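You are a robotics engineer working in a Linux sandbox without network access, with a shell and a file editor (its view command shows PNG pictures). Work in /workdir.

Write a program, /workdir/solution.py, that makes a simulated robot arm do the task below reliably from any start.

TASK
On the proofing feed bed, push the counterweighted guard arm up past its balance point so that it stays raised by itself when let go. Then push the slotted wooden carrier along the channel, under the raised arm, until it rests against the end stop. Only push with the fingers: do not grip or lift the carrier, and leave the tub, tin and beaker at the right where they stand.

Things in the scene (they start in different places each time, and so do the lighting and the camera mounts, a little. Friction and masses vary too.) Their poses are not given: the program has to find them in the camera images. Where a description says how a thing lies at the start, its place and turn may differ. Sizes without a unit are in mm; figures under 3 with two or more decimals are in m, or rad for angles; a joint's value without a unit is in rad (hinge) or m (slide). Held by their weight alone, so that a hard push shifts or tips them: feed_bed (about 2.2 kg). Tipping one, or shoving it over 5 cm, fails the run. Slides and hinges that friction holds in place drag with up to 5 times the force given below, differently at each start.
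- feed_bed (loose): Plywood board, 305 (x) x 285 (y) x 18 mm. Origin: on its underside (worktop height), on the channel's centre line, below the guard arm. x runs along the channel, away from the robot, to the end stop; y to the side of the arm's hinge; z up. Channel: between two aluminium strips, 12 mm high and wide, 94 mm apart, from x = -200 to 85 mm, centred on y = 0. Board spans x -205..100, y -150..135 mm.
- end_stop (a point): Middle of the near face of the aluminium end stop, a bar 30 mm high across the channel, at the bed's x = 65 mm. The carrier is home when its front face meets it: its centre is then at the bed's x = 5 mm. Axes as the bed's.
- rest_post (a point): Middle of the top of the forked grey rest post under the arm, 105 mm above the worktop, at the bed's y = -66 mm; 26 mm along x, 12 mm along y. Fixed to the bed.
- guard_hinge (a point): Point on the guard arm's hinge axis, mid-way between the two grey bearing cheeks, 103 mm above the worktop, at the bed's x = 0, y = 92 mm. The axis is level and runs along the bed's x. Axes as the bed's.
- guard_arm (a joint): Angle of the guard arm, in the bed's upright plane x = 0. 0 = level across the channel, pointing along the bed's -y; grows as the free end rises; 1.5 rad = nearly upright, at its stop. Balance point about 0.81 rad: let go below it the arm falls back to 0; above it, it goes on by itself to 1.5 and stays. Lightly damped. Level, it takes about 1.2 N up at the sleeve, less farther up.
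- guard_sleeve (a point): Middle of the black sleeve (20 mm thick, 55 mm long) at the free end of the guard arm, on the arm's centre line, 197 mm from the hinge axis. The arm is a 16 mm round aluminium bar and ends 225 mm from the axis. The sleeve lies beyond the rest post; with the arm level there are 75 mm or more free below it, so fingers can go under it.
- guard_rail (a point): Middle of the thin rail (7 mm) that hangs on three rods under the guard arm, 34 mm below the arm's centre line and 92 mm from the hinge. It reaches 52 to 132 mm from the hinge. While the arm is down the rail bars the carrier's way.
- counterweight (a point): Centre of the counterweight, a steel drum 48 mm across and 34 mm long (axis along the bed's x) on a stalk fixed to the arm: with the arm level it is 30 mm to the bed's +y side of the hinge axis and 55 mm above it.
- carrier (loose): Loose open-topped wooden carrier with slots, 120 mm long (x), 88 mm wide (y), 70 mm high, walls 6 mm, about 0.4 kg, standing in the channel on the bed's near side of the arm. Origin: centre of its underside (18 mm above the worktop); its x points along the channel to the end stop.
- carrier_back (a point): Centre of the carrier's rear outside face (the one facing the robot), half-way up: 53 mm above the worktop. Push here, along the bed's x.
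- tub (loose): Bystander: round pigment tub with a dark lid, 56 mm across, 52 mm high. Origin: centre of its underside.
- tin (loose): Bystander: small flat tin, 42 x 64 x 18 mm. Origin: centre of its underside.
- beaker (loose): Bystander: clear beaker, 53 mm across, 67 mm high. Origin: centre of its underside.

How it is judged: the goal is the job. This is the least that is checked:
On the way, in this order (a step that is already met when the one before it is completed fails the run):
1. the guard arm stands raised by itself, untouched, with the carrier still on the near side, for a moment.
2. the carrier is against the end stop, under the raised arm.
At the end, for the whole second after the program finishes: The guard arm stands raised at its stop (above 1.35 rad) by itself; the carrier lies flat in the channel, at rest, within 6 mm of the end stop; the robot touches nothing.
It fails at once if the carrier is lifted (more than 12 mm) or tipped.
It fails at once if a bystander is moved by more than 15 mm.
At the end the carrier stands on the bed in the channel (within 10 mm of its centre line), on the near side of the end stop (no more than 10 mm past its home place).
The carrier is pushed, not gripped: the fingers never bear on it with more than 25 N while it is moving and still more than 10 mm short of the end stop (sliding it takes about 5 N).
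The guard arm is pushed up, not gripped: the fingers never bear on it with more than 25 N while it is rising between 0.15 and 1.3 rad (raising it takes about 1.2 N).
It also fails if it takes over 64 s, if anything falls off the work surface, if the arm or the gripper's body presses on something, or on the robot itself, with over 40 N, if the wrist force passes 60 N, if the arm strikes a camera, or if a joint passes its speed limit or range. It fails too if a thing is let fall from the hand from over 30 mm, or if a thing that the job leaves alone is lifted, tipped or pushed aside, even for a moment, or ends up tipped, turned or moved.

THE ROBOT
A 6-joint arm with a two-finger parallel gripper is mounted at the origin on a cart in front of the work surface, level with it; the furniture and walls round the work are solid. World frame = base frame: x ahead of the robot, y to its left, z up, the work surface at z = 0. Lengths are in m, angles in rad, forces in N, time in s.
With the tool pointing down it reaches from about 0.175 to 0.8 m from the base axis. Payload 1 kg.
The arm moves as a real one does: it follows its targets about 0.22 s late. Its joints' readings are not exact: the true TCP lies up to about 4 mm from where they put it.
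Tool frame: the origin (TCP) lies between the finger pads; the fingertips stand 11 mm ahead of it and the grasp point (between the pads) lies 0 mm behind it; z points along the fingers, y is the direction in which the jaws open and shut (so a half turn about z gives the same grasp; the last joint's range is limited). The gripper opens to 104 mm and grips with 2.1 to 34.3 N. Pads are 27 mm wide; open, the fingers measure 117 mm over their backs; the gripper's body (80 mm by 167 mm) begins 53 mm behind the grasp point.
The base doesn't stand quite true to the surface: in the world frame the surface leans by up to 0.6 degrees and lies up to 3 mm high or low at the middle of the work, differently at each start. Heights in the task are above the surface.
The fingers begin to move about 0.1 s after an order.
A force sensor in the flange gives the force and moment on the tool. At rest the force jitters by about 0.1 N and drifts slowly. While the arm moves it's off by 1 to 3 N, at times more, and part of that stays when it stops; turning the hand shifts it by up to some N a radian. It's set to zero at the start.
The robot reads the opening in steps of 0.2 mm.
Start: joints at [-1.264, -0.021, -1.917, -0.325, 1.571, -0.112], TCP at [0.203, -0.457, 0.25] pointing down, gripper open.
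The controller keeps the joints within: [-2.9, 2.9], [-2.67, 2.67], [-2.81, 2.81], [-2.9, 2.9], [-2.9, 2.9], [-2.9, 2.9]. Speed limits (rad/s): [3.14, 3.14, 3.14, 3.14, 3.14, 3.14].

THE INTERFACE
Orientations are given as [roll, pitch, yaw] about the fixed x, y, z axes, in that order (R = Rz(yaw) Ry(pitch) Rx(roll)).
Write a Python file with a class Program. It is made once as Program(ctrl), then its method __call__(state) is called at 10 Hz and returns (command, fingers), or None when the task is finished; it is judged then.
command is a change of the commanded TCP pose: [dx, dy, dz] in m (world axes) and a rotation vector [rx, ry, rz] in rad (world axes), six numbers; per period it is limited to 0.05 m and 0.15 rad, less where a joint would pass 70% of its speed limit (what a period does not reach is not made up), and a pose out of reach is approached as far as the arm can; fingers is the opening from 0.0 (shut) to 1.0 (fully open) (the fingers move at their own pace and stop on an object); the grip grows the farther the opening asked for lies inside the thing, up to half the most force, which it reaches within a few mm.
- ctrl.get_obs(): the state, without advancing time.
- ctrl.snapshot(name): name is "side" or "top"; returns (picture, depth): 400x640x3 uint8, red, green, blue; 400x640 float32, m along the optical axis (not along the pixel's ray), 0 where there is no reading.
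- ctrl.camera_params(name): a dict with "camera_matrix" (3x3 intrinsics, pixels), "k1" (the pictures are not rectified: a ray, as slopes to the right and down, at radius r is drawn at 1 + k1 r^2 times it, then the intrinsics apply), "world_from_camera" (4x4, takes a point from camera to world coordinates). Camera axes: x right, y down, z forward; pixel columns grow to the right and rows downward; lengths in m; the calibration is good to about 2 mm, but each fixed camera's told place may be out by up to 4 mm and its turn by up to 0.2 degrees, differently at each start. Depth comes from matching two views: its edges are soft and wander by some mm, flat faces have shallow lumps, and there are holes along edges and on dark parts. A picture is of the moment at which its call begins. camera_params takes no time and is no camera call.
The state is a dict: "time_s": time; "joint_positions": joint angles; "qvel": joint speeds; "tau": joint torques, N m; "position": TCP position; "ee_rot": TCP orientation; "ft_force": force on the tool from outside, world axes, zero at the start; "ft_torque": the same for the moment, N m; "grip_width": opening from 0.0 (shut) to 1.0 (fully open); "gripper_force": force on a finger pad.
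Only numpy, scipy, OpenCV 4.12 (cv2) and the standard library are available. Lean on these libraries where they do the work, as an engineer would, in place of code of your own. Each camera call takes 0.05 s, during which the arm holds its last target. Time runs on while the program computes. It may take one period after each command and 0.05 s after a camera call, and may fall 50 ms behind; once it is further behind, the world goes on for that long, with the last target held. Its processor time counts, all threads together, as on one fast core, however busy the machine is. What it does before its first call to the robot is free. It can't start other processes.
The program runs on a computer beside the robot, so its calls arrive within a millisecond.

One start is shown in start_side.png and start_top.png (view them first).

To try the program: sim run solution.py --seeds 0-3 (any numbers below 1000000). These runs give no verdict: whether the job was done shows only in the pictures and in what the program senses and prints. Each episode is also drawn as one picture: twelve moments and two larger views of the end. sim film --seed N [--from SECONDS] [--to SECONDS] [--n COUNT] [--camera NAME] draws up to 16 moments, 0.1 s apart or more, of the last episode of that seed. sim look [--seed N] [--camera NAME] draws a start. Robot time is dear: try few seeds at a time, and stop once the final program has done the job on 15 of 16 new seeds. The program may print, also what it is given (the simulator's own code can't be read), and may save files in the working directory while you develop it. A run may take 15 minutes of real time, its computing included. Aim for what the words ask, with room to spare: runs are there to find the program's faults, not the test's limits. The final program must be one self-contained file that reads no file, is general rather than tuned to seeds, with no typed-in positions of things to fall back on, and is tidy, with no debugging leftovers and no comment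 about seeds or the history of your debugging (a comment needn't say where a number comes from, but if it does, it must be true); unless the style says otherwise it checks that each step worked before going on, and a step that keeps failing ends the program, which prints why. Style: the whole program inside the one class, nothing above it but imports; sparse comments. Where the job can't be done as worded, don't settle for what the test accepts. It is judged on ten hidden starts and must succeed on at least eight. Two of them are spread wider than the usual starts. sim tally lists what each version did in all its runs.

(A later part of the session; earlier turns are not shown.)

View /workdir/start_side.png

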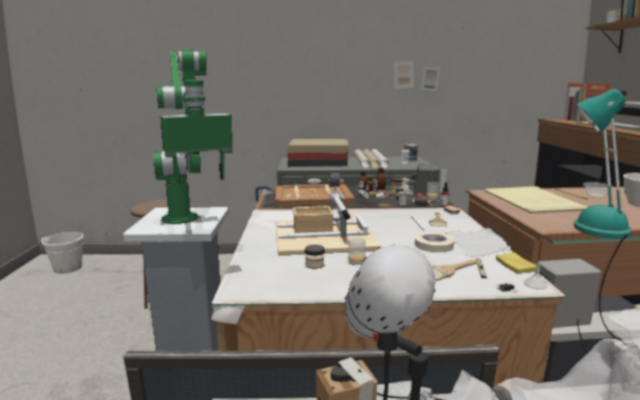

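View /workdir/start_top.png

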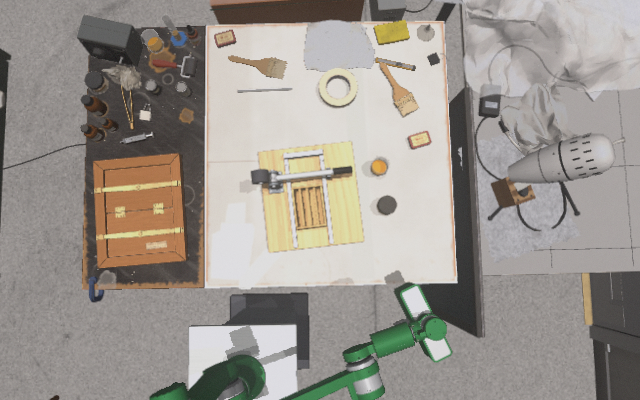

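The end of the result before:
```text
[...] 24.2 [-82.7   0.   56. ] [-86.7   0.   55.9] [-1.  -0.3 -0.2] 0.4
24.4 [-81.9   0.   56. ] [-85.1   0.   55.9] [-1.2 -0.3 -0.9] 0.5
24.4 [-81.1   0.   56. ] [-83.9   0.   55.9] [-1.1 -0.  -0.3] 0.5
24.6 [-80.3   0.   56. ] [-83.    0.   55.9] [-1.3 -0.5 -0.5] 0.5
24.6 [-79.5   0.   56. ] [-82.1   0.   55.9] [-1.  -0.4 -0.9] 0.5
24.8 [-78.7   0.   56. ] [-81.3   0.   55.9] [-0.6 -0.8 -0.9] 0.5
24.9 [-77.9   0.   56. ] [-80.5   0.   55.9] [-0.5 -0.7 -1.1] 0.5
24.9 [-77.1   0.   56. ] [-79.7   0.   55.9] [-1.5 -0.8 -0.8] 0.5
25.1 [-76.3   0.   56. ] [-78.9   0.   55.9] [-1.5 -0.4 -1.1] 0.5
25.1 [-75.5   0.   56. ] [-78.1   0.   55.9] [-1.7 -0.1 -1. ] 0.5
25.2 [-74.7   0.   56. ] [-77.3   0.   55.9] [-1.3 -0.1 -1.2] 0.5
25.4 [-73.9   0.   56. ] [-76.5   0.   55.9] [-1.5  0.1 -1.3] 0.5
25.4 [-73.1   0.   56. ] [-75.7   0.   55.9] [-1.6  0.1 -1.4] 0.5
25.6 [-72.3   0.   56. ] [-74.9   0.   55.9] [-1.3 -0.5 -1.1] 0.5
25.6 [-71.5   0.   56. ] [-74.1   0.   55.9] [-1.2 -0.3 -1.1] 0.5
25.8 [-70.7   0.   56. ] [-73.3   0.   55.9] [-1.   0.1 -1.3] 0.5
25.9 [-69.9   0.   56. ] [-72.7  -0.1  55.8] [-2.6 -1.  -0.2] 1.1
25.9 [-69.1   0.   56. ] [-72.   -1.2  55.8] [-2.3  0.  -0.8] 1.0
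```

```bash
cd /workdir; sim run solution.py --seeds 200-207 | grep -v drawn
```

```text
seed 200: ran (31.93 s, 0.23 s of it while the program computed)
  peaks (forces smoothed over 0.04 s; joint_speed as a share of its limit): {'wrist_N': 17.45, 'joint_speed': 0.4}
  printed:
    Done: guard at 1.48 rad, gap 1.5 mm, bed moved 0.1 mm, end stop felt.
seed 201: ran (31.26 s, 0.16 s of it while the program computed)
  peaks (forces smoothed over 0.04 s; joint_speed as a share of its limit): {'wrist_N': 10.24, 'joint_speed': 0.41}
  printed:
    Done: guard at 1.47 rad, gap 1.5 mm, bed moved 0.3 mm, end stop felt.
seed 202: ran (31.94 s, 0.24 s of it while the program computed)
  peaks (forces smoothed over 0.04 s; joint_speed as a share of its limit): {'wrist_N': 10.77, 'joint_speed': 0.37}
  printed:
    Done: guard at 1.46 rad, gap 0.5 mm, bed moved 0.4 mm, end stop felt.
seed 203: ran (33.12 s, 0.23 s of it while the program computed)
  peaks (forces smoothed over 0.04 s; joint_speed as a share of its limit): {'wrist_N': 9.53, 'joint_speed': 0.38}
  printed:
    Done: guard at 1.50 rad, gap 0.5 mm, bed moved 0.1 mm, end stop felt.
seed 204: ran (31.52 s, 0.23 s of it while the program computed)
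  peaks (forces smoothed over 0.04 s; joint_speed as a share of its limit): {'wrist_N': 10.66, 'joint_speed': 0.39}
  printed:
    Done: guard at 1.49 rad, gap 1.0 mm, bed moved 0.3 mm, end stop felt.
seed 205: ran (31.32 s, 0.22 s of it while the program computed)
  peaks (forces smoothed over 0.04 s; joint_speed as a share of its limit): {'wrist_N': 12.07, 'joint_speed': 0.42}
  printed:
    Done: guard at 1.48 rad, gap 0.5 mm, bed moved 0.7 mm, end stop felt.
seed 206: ran (31.72 s, 0.22 s of it while the program computed)
  peaks (forces smoothed over 0.04 s; joint_speed as a share of its limit): {'wrist_N': 10.86, 'joint_speed': 0.38}
  printed:
    Done: guard at 1.48 rad, gap 1.0 mm, bed moved 0.4 mm, end stop felt.
seed 207: ran (32.12 s, 0.22 s of it while the program computed)
  peaks (forces smoothed over 0.04 s; joint_speed as a share of its limit): {'wrist_N': 9.55, 'joint_speed': 0.4}
  printed:
    Done: guard at 1.49 rad, gap -0.5 mm, bed moved 0.3 mm, end stop felt.
8 run
```

```bash
cd /workdir; sim run solution.py --seeds 208-215 | grep -v drawn; python3 - <<'E'
import cv2,glob,numpy as np
o=[]
for f in sorted(glob.glob('pics/film_*_2[01][0-9].png'),key=lambda f:f[-7:]):
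    I=cv2.imread(f);J=cv2.resize(I[790:1000,170:450],(480,360),interpolation=cv2.INTER_CUBIC);cv2.putText(J,f[-7:-4],(5,25),0,.9,(0,0,255),2);o.append(J)
cv2.imwrite('a.png',np.vstack([np.hstack(o[i:i+4]) for i in range(0,16,4)]))
E
sim tally; cat solution.py
```

View /workdir/a.png

```text
seed 208: ran (30.8 s, 0.2 s of it while the program computed)
  peaks (forces smoothed over 0.04 s; joint_speed as a share of its limit): {'wrist_N': 13.09, 'joint_speed': 0.43}
  printed:
    Done: guard at 1.47 rad, gap 0.5 mm, bed moved 0.6 mm, end stop felt.
seed 209: ran (32.3 s, 0.2 s of it while the program computed)
  peaks (forces smoothed over 0.04 s; joint_speed as a share of its limit): {'wrist_N': 9.4, 'joint_speed': 0.42}
  printed:
    Done: guard at 1.47 rad, gap -0.0 mm, bed moved 0.5 mm, end stop felt.
seed 210: ran (31.79 s, 0.19 s of it while the program computed)
  peaks (forces smoothed over 0.04 s; joint_speed as a share of its limit): {'wrist_N': 8.6, 'joint_speed': 0.41}
  printed:
    Done: guard at 1.49 rad, gap 1.5 mm, bed moved 0.2 mm, end stop felt.
seed 211: ran (31.8 s, 0.2 s of it while the program computed)
  peaks (forces smoothed over 0.04 s; joint_speed as a share of its limit): {'wrist_N': 8.77, 'joint_speed': 0.39}
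  printed:
    Done: guard at 1.49 rad, gap 0.5 mm, bed moved 0.2 mm, end stop felt.
seed 212: ran (31.8 s, 0.2 s of it while the program computed)
  peaks (forces smoothed over 0.04 s; joint_speed as a share of its limit): {'wrist_N': 11.78, 'joint_speed': 0.4}
  printed:
    Done: guard at 1.50 rad, gap 1.0 mm, bed moved 0.1 mm, end stop felt.
seed 213: ran (32.02 s, 0.22 s of it while the program computed)
  peaks (forces smoothed over 0.04 s; joint_speed as a share of its limit): {'wrist_N': 12.17, 'joint_speed': 0.38}
  printed:
    Done: guard at 1.48 rad, gap 0.5 mm, bed moved 0.1 mm, end stop felt.
seed 214: ran (31.37 s, 0.17 s of it while the program computed)
  peaks (forces smoothed over 0.04 s; joint_speed as a share of its limit): {'wrist_N': 12.35, 'joint_speed': 0.42}
  printed:
    Done: guard at 1.49 rad, gap 1.5 mm, bed moved 0.2 mm, end stop felt.
seed 215: ran (31.78 s, 0.18 s of it while the program computed)
  peaks (forces smoothed over 0.04 s; joint_speed as a share of its limit): {'wrist_N': 7.47, 'joint_speed': 0.4}
  printed:
    Done: guard at 1.49 rad, gap -0.5 mm, bed moved 0.3 mm, end stop felt.
8 run
version 1, cap.py: 6 runs, on seeds 0-5; peak wrist force 0 N, highest fall 0 mm, largest shift of a thing to be left alone 0 mm
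version 2, probe.py: 1 runs, on seeds 0; peak wrist force 0 N, highest fall 0 mm, largest shift of a thing to be left alone 0 mm
version 3, probe.py: 1 runs, on seeds 0; peak wrist force 1 N, highest fall 0 mm, largest shift of a thing to be left alone 0 mm
version 4, dbg.py: 2 runs, on seeds 0-1; peak wrist force 12 N, highest fall 0 mm, largest shift of a thing to be left alone 0 mm
version 5, solution.py: 6 runs, on seeds 100-105; peak wrist force 14 N, highest fall 0 mm, largest shift of a thing to be left alone 0 mm
version 6, dbg.py: 1 runs, on seeds 102; peak wrist force 7 N, highest fall 0 mm, largest shift of a thing to be left alone 0 mm
version 7, solution.py as it stands: 16 runs, on seeds 200-215; peak wrist force 17 N, highest fall 0 mm, largest shift of a thing to be left alone 0 mm
import cv2
import numpy as np
from scipy.ndimage import map_coordinates
from scipy.optimize import least_squares
from scipy.spatial.transform import Rotation


class Program:
    """Raises the guard arm with one finger, then pushes the carrier to the end stop."""

    class Failed(Exception):
        pass

    DT = 0.1
    CELL = 0.004
    MAP_X, MAP_Y = (0.15, 0.95), (-0.55, 0.45)

    # Bed, in its own frame.
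    BOARD_X, BOARD_Y, BOARD_TOP = (-0.205, 0.100), (-0.150, 0.135), 0.018
    HINGE = np.array([0.0, 0.092, 0.103])
    SLEEVE_RADIUS = 0.010
    END_STOP, BACK_HOME, CARRIER_TOP = 0.065, -0.055, 0.088
    RAISED = 1.35

    # Hand.
    HALF_OPENING, HALF_PAD, TIP = 0.052, 0.0135, 0.011

    LIFT_RADIUS, LIFT_TO, LIFT_DEPTH = 0.192, 1.15, 0.025
    PUSH_TILT, PUSH_HEIGHT, HOVER_HEIGHT, RUN_UP = np.radians(8), 0.056, 0.15, 0.025

    def __init__(self, ctrl):
        self.ctrl = ctrl
        camera = ctrl.camera_params("top")
        self.K = np.array(camera["camera_matrix"], float)
        self.distortion = np.array([camera["k1"], 0.0, 0.0, 0.0])
        self.camera_pose = np.array(camera["world_from_camera"], float)
        self.eye = self.camera_pose[:3, 3]
        pixels = np.mgrid[:400, :640][::-1].reshape(2, -1).T.astype(float)
        slopes = cv2.undistortPoints(pixels[:, None], self.K, self.distortion)[:, 0]
        self.rays = np.c_[slopes, np.ones(len(slopes))] @ self.camera_pose[:3, :3].T
        self.table = None
        self.bed = None
        self.state = ctrl.get_obs()
        self.position, self.attitude = self.measured_pose()
        self.fingers = 1.0
        self.steps = self.run()

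    def __call__(self, state):
        self.state = state
        try:
            return next(self.steps, None)
        except self.Failed as reason:
            print(f"Stopped: {reason}.")
            return None

    # Perception

    def look(self, frames=4):
        """Mean picture and point cloud from the top camera, with the worktop levelled to z = 0."""
        pictures, depths = zip(*(self.ctrl.snapshot("top") for _ in range(frames)))
        depths = np.reshape(depths, (frames, -1))
        count = (depths > 0).sum(0)
        seen = count >= frames / 2
        rays = self.rays[seen]
        depth = depths.sum(0)[seen] / count[seen]
        points = self.eye + rays * depth[:, None]
        if self.table is None:
            self.table = self.fit_table(points)
        bias = points[:, :2] @ self.table[:2] + self.table[2]
        points = self.eye + (points - self.eye) * (self.eye[2] / (self.eye[2] - bias))[:, None]
        return np.mean(pictures, 0, dtype=np.float32), points

    def fit_table(self, points):
        x, y, z = points[::11].T
        near = (x > self.MAP_X[0]) & (x < self.MAP_X[1]) & (y > self.MAP_Y[0]) & (y < self.MAP_Y[1])
        near &= abs(z) < 0.04
        if near.sum() < 500:
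            raise self.Failed("the worktop is not in view")
        design, z = np.c_[x, y, np.ones(len(x))][near], z[near]
        return least_squares(lambda plane: design @ plane - z, [0, 0, np.median(z)],
                             loss="cauchy", f_scale=0.003).x

    def project(self, points):
        local = (points.reshape(-1, 3) - self.eye) @ self.camera_pose[:3, :3]
        pixels = cv2.projectPoints(local, np.zeros(3), np.zeros(3), self.K, self.distortion)[0]
        return pixels.reshape(*points.shape[:-1], 2)

    def sample(self, image, points):
        pixels = self.project(points)
        return map_coordinates(image, [pixels[..., 1], pixels[..., 0]], order=1, mode="nearest")

    @staticmethod
    def turn(yaw):
        return Rotation.from_euler("z", yaw).as_matrix()

    def to_world(self, points, bed=None):
        x, y, yaw = self.bed if bed is None else bed
        return np.asarray(points) @ self.turn(yaw).T + [x, y, 0]

    def to_bed(self, points):
        x, y, yaw = self.bed
        return (np.asarray(points) - [x, y, 0]) @ self.turn(yaw)

    def bed_heights(self, x, y):
        """Expected height of the bed with its guard down, and where that height is certain."""
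        def box(x0, x1, y0, y1):
            return (x > x0) & (x < x1) & (y > y0) & (y < y1)

        height = self.BOARD_TOP * box(*self.BOARD_X, *self.BOARD_Y)
        height[box(0.065, 0.08, -0.055, 0.055)] = 0.045
        height[box(-0.135, -0.05, -0.044, 0.044)] = 0.07
        height[box(-0.01, 0.01, -0.133, 0.15)] = 0.11
        known = box(-0.225, 0.12, -0.17, 0.155)
        known &= ~box(-0.2, -0.135, -0.047, 0.047) & ~box(-0.05, -0.015, -0.047, 0.047)
        return height, known & ~box(-0.04, 0.04, 0.06, 0.2)

    def match_bed(self, points):
        """Coarse bed pose from a template search over the height map."""
        corner = np.array([self.MAP_X[0], self.MAP_Y[0]])
        shape = np.round((np.array([self.MAP_X[1], self.MAP_Y[1]]) - corner) / self.CELL).astype(int)
        cells = np.floor((points[:, :2] - corner) / self.CELL).astype(int)
        inside = ((cells >= 0) & (cells < shape)).all(1)
        heights = np.zeros(shape, np.float32)
        np.maximum.at(heights, tuple(cells[inside].T), np.minimum(points[inside, 2], 0.12))
        heights = cv2.GaussianBlur(heights, (0, 0), 1.0)
        half, centre = 58, np.array([-0.05, 0, 0])
        grid = np.mgrid[-half:half + 1, -half:half + 1, 0:1][..., 0].transpose(1, 2, 0) * self.CELL
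        best = (np.inf, None)
        for yaw in np.radians(np.arange(-60, 61, 3)):
            local = grid @ self.turn(yaw) + centre
            model, known = self.bed_heights(local[..., 0], local[..., 1])
            model = cv2.GaussianBlur(model.astype(np.float32), (0, 0), 1.0)
            cost = cv2.matchTemplate(heights, model, cv2.TM_SQDIFF, mask=known.astype(np.float32))
            least, _, (col, row), _ = cv2.minMaxLoc(cost / known.sum())
            if least < best[0]:
                spot = corner + (np.array([row, col]) + half + 0.5) * self.CELL
                best = (least, np.r_[spot - (self.turn(yaw) @ centre)[:2], yaw])
        if np.sqrt(max(best[0], 0)) > 0.018:
            raise self.Failed("nothing on the worktop is shaped like the feed bed")
        return best[1]

    def wood_edges(self, picture, origins, normals, offsets):
        """How far along each normal the wood colour ends, and whether it ends clearly."""
        wood = (picture[..., 0] + picture[..., 1] - 2 * picture[..., 2]) / (picture.sum(2) + 30)
        probes = origins[:, None] + offsets[:, None] * normals[:, None]
        step = 0.002 * normals[:, None]
        drop = self.sample(wood, probes - step) - self.sample(wood, probes + step)
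        return offsets[drop.argmax(1)], drop.max(1) > 0.04

    def refine_bed(self, picture, bed):
        """Fits the board's outline to the colour edge between plywood and worktop."""
        xs, ys = (np.linspace(a + 0.015, b - 0.015, 30) for a, b in (self.BOARD_X, self.BOARD_Y))
        outline = np.array([(x, y, self.BOARD_TOP) for x in self.BOARD_X for y in ys]
                           + [(x, y, self.BOARD_TOP) for y in self.BOARD_Y for x in xs])
        outward = np.repeat([[-1.0, 0, 0], [1, 0, 0], [0, -1, 0], [0, 1, 0]], 30, axis=0)
        for reach in (0.016, 0.007):
            normals = outward @ self.turn(bed[2]).T
            edge = self.to_world(outline, bed)
            offsets, clear = self.wood_edges(picture, edge, normals, np.arange(-reach, reach, 0.0005))
            found = edge + offsets[:, None] * normals
            if clear.sum() < 50:
                raise self.Failed("the edges of the feed bed cannot be made out")
            fit = least_squares(lambda pose: ((self.to_world(outline, pose) - found) * normals).sum(1)[clear],
                                bed, loss="cauchy", f_scale=0.0015)
            bed = fit.x
        if (abs(fit.fun) < 0.003).sum() < 50:
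            raise self.Failed("the outline seen does not fit the feed bed")
        return bed

    def carrier_back(self, points):
        """Bed x of the carrier's rear face: the step up from the channel floor to its top."""
        x, y, z = self.to_bed(points).T
        channel = (abs(y) < 0.038) & (z < 0.1)
        x, high = x[channel], z[channel] > 0.032
        places = np.arange(-0.24, -0.03, 0.0005)
        offset = x[None] - places[:, None]
        behind, ahead = (offset > -0.025) & (offset < 0), (offset >= 0) & (offset < 0.09)
        agreeing = (behind & ~high).sum(1) + (ahead & high).sum(1)
        score = agreeing / np.maximum((behind | ahead).sum(1), 400)
        if score.max() < 0.75:
            raise self.Failed("the carrier is not seen in the channel")
        rough = places[score.argmax()]
        face = (abs(x - rough) < 0.012) & (abs(z[channel] - 0.05) < 0.012)
        return np.median(x[face]) if face.sum() >= 10 else rough

    def carrier_gap(self, picture, back):
        """Gap to the end stop. Near home, the front rim against the aluminium is finer than depth."""
        rough = self.BACK_HOME - back
        if rough > 0.012:
            return rough
        rim = self.to_world([(self.END_STOP, y, self.CARRIER_TOP) for y in np.linspace(-0.03, 0.03, 21)])
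        forward = np.tile(self.turn(self.bed[2])[:, 0], (len(rim), 1))
        offsets, clear = self.wood_edges(picture, rim, forward, np.arange(-0.018, 0.008, 0.0005))
        return -np.median(offsets[clear]) if clear.sum() >= 10 else rough

    def guard_angle(self, points):
        """Angle of the guard arm from the points in its plane, or NaN if it is not seen."""
        x, y, z = (self.to_bed(points) - self.HINGE).T
        radius, angle = np.hypot(y, z), np.arctan2(z, -y)
        arm = (abs(x) < 0.02) & (radius > 0.11) & (radius < 0.245) & (angle > -0.1) & (angle < 1.8)
        return np.median(angle[arm]) if arm.sum() >= 8 else np.nan

    # Motion

    def measured_pose(self):
        return np.array(self.state["position"]), Rotation.from_euler("xyz", self.state["ee_rot"])

    def command(self, position, attitude):
        change = np.r_[position - self.position, (attitude * self.attitude.inv()).as_rotvec()]
        self.position, self.attitude = position, attitude
        return change, self.fingers

    def hold(self, seconds):
        for _ in range(round(seconds / self.DT)):
            yield np.zeros(6), self.fingers

    def follow(self, path, seconds, max_force):
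        """Runs along path(0..1) with eased ends; backs up and returns False on meeting something."""
        rest = np.array(self.state["ft_force"])
        shares = np.linspace(0, 1, int(np.ceil(seconds / self.DT)) + 1)
        shares = np.r_[shares ** 2 * (3 - 2 * shares), 1, 1, 1]
        for i in range(1, len(shares)):
            yield self.command(*path(shares[i]))
            if np.linalg.norm(self.state["ft_force"] - rest) > max_force:
                for share in shares[:i][::-1][:10]:
                    yield self.command(*path(share))
                yield from self.hold(0.5)
                return False
        return True

    def line(self, position, attitude, speed, max_force):
        start, facing = self.position, self.attitude
        shift, turn = position - start, (attitude * facing.inv()).as_rotvec()
        seconds = max(np.linalg.norm(shift) / speed, np.linalg.norm(turn) / 0.7, 0.3)
        return (yield from self.follow(
            lambda share: (start + share * shift, Rotation.from_rotvec(share * turn) * facing),
            seconds, max_force))

    def move(self, pose, speed=0.18, max_force=22.0):
        if not (yield from self.line(*pose, speed, max_force)):
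            raise self.Failed("the hand met something on its way")

    def arrive(self, pose):
        """Free move that ends at rest, making up whatever the controller left out."""
        for _ in range(3):
            yield from self.move(pose)
            yield from self.hold(0.4)
            self.position, self.attitude = self.measured_pose()
            if (np.linalg.norm(self.position - pose[0]) < 0.005
                    and (self.attitude * pose[1].inv()).magnitude() < 0.03):
                return
        raise self.Failed("the hand cannot reach its place")

    def hand_attitude(self, tilt, roll):
        """Fingers tilted from straight down towards the bed's x, then rolled about their length."""
        return Rotation.from_euler("xyz", [np.pi, -tilt, self.bed[2]]) * Rotation.from_euler("z", roll)

    def lift_pose(self, angle, drop=0.0, back=0.0):
        """Jaws open, one above the other, with the lower finger's edge under the sleeve."""
        tilt = np.radians(55 + 15 * angle / self.LIFT_TO)
        along = np.array([np.sin(tilt), 0, -np.cos(tilt)])
        across = np.array([np.cos(tilt), 0, np.sin(tilt)])
        arm = np.array([0, -np.cos(angle), np.sin(angle)])
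        normal = np.array([0, np.sin(angle), np.cos(angle)])
        edge = self.HINGE + self.LIFT_RADIUS * arm - self.SLEEVE_RADIUS * normal
        tcp = edge + self.HALF_OPENING * across + (self.LIFT_DEPTH - self.TIP) * along
        tcp += [-0.004 - back, -self.HALF_PAD, -drop]
        return self.to_world(tcp), self.hand_attitude(tilt, np.pi / 2)

    def push_pose(self, x, z):
        """Jaws shut, with the fingertips' leading edge at the bed's x on the channel's centre line."""
        lead = self.HALF_PAD * np.cos(self.PUSH_TILT) + self.TIP * np.sin(self.PUSH_TILT)
        return self.to_world([x - lead, 0, z]), self.hand_attitude(self.PUSH_TILT, 0.0)

    # The job

    def raise_guard(self):
        self.fingers = 1.0
        yield from self.arrive(self.lift_pose(0, drop=-0.10, back=0.06))
        yield from self.move(self.lift_pose(0, drop=0.018, back=0.06), 0.09, 10.0)
        yield from self.move(self.lift_pose(0, drop=0.018), 0.06, 10.0)
        yield from self.move(self.lift_pose(0), 0.03, 10.0)
        if not (yield from self.follow(lambda share: self.lift_pose(share * self.LIFT_TO), 4.5, 14.0)):
            raise self.Failed("the guard arm resists being raised")
        yield from self.hold(0.5)
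        yield from self.move(self.lift_pose(self.LIFT_TO, back=0.06), 0.08)

    def push_force(self):
        return -float(self.state["ft_force"] @ self.turn(self.bed[2])[:, 0])

    def push_carrier(self, back):
        """Pushes from behind until the force rises; returns whether that was at the end stop."""
        x = back - self.RUN_UP
        yield from self.move(self.push_pose(x, self.HOVER_HEIGHT))
        yield from self.move(self.push_pose(x, self.PUSH_HEIGHT), 0.08, 10.0)
        yield from self.hold(0.3)
        free, forces, speed, stopped = self.push_force(), [], 0.0, False
        while x < self.BACK_HOME + 0.016:
            closing = x > self.BACK_HOME - 0.018
            speed = min(speed + 0.005, 0.008 if closing else 0.02 if x < back + 0.01 else 0.035)
            x += speed * self.DT
            yield self.command(*self.push_pose(x, self.PUSH_HEIGHT))
            force = self.push_force() - free
            forces.append(force)
            sliding = np.median(forces[-25:-5] or forces)
            if force > 18.0 or (closing and force > max(sliding, 2.0) + 4.0):
                stopped = closing
                break
        yield from self.move(self.push_pose(x - 0.025, self.PUSH_HEIGHT), 0.05, 30.0)
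        yield from self.move(self.push_pose(x - 0.03, self.HOVER_HEIGHT), 0.12)
        return stopped

    def run(self):
        picture, points = self.look()
        self.bed = first_seen = self.refine_bed(picture, self.match_bed(points))
        back = self.carrier_back(points)
        yield from self.hold(0.1)
        self.position, self.attitude = self.measured_pose()
        standby = self.push_pose(back - self.RUN_UP, self.HOVER_HEIGHT)

        for _ in range(2):
            yield from self.raise_guard()
            self.fingers = 0.0
            yield from self.arrive(standby)
            if self.guard_angle(self.look()[1]) > self.RAISED:
                break
            print("The guard arm is not seen raised.")
        else:
            raise self.Failed("the guard arm does not stay raised")

        for _ in range(2):
            stopped = yield from self.push_carrier(back)
            yield from self.arrive(standby)
            picture, points = self.look()
            self.bed = self.refine_bed(picture, self.bed)
            back, angle = self.carrier_back(points), self.guard_angle(points)
            if not angle > self.RAISED:
                raise self.Failed("the guard arm is no longer seen raised")
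            gap, shift = self.carrier_gap(picture, back), np.linalg.norm(self.bed[:2] - first_seen[:2])
            seen = (f"guard at {angle:.2f} rad, gap {1000 * gap:.1f} mm, bed moved {1000 * shift:.1f} mm, "
                    f"end stop {'felt' if stopped else 'not felt'}")
            if gap < (0.004 if stopped else 0.002):
                print(f"Done: {seen}.")
                return
            print(f"The carrier is not seen home: {seen}.")
        raise self.Failed("the carrier does not reach the end stop")
```

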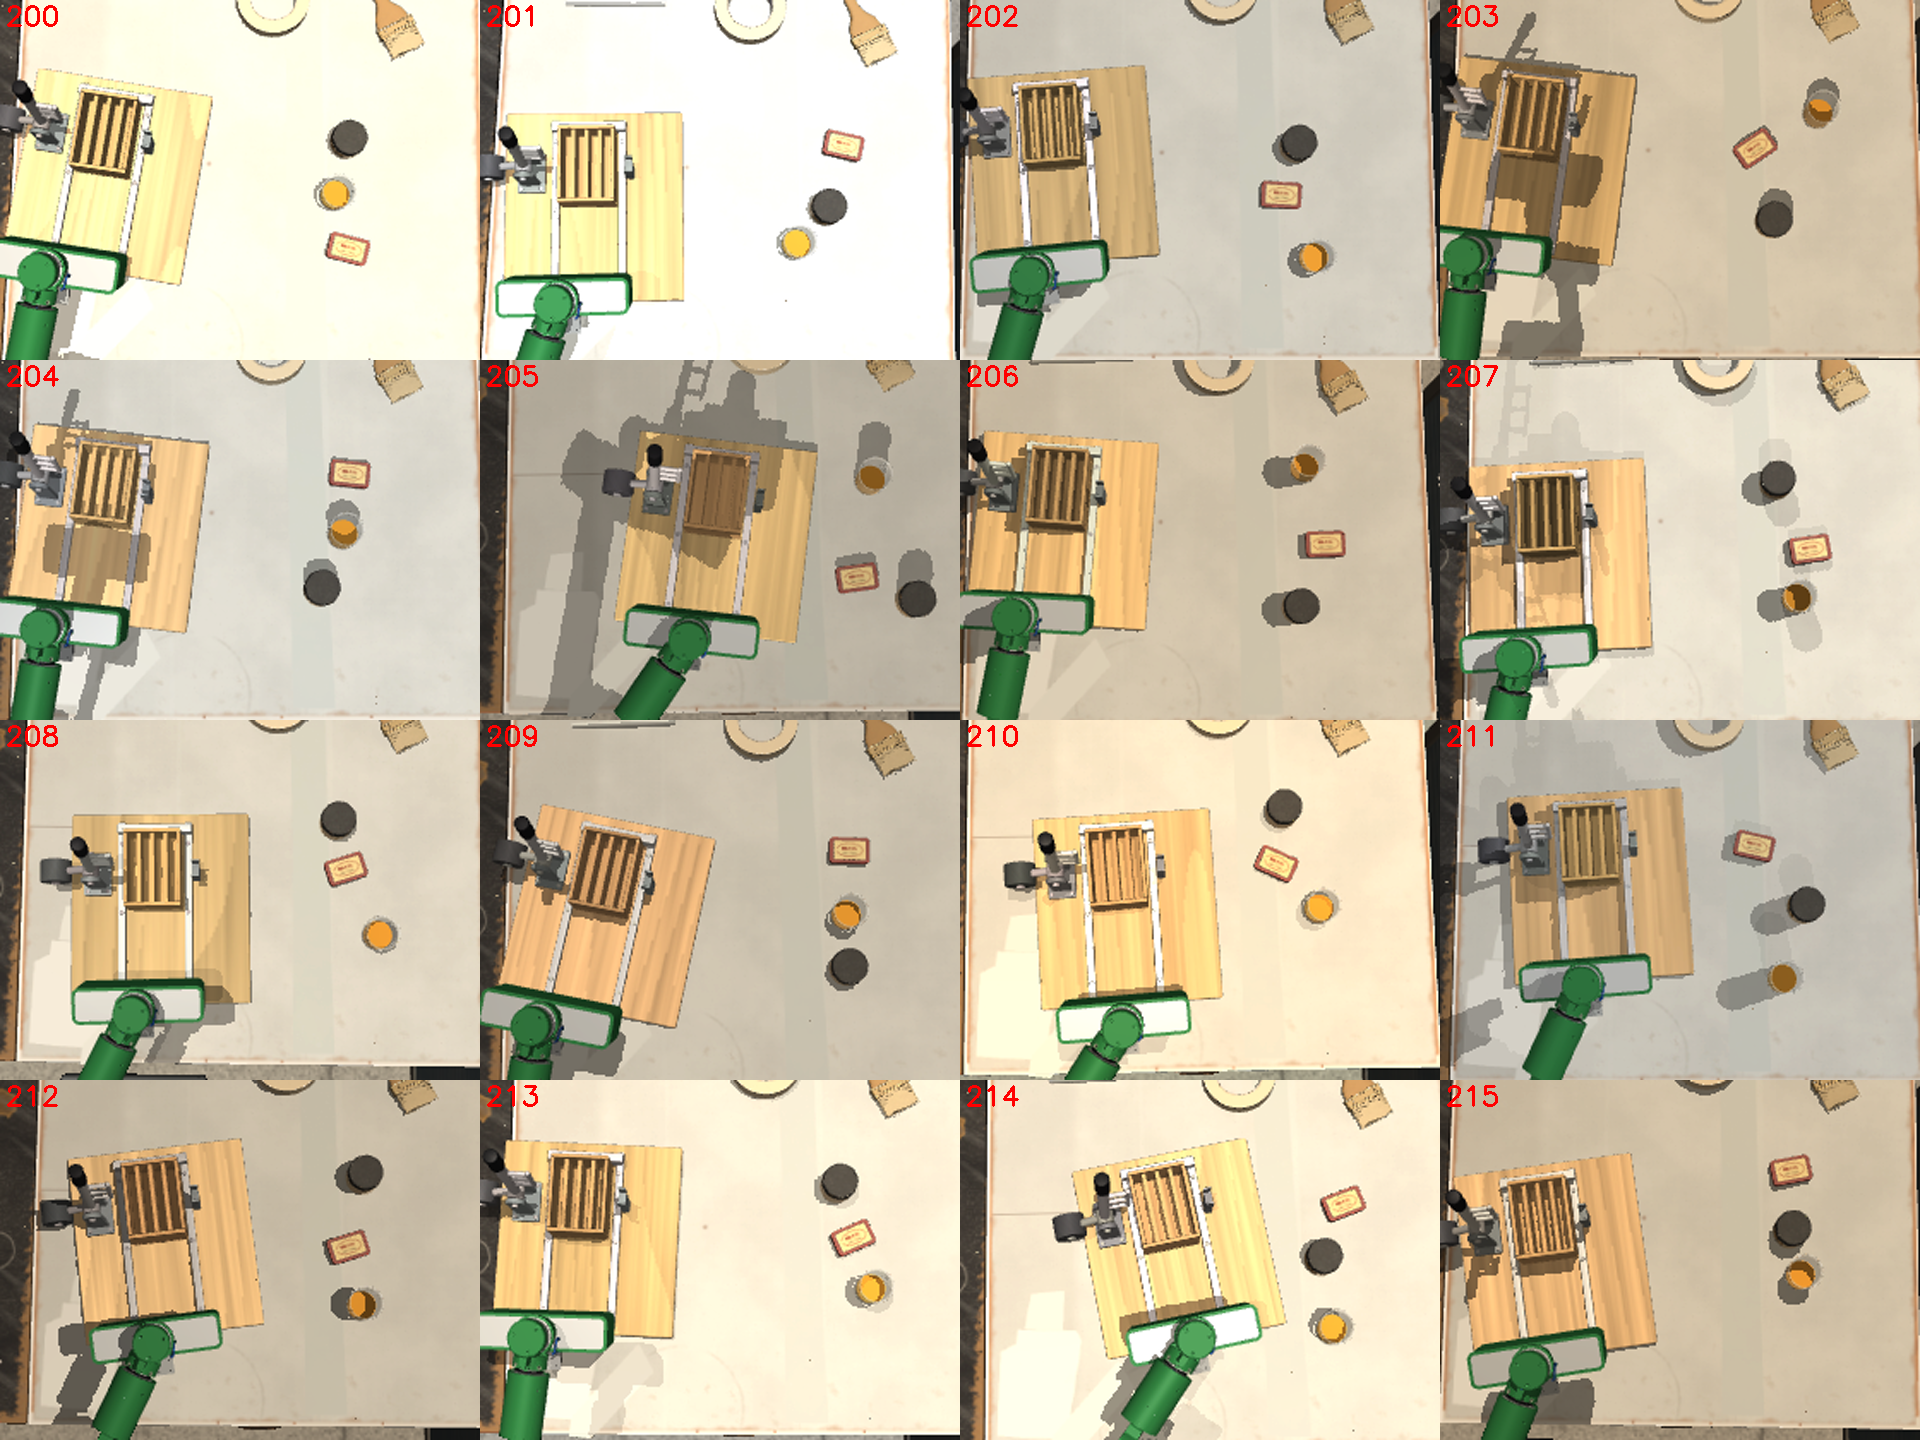

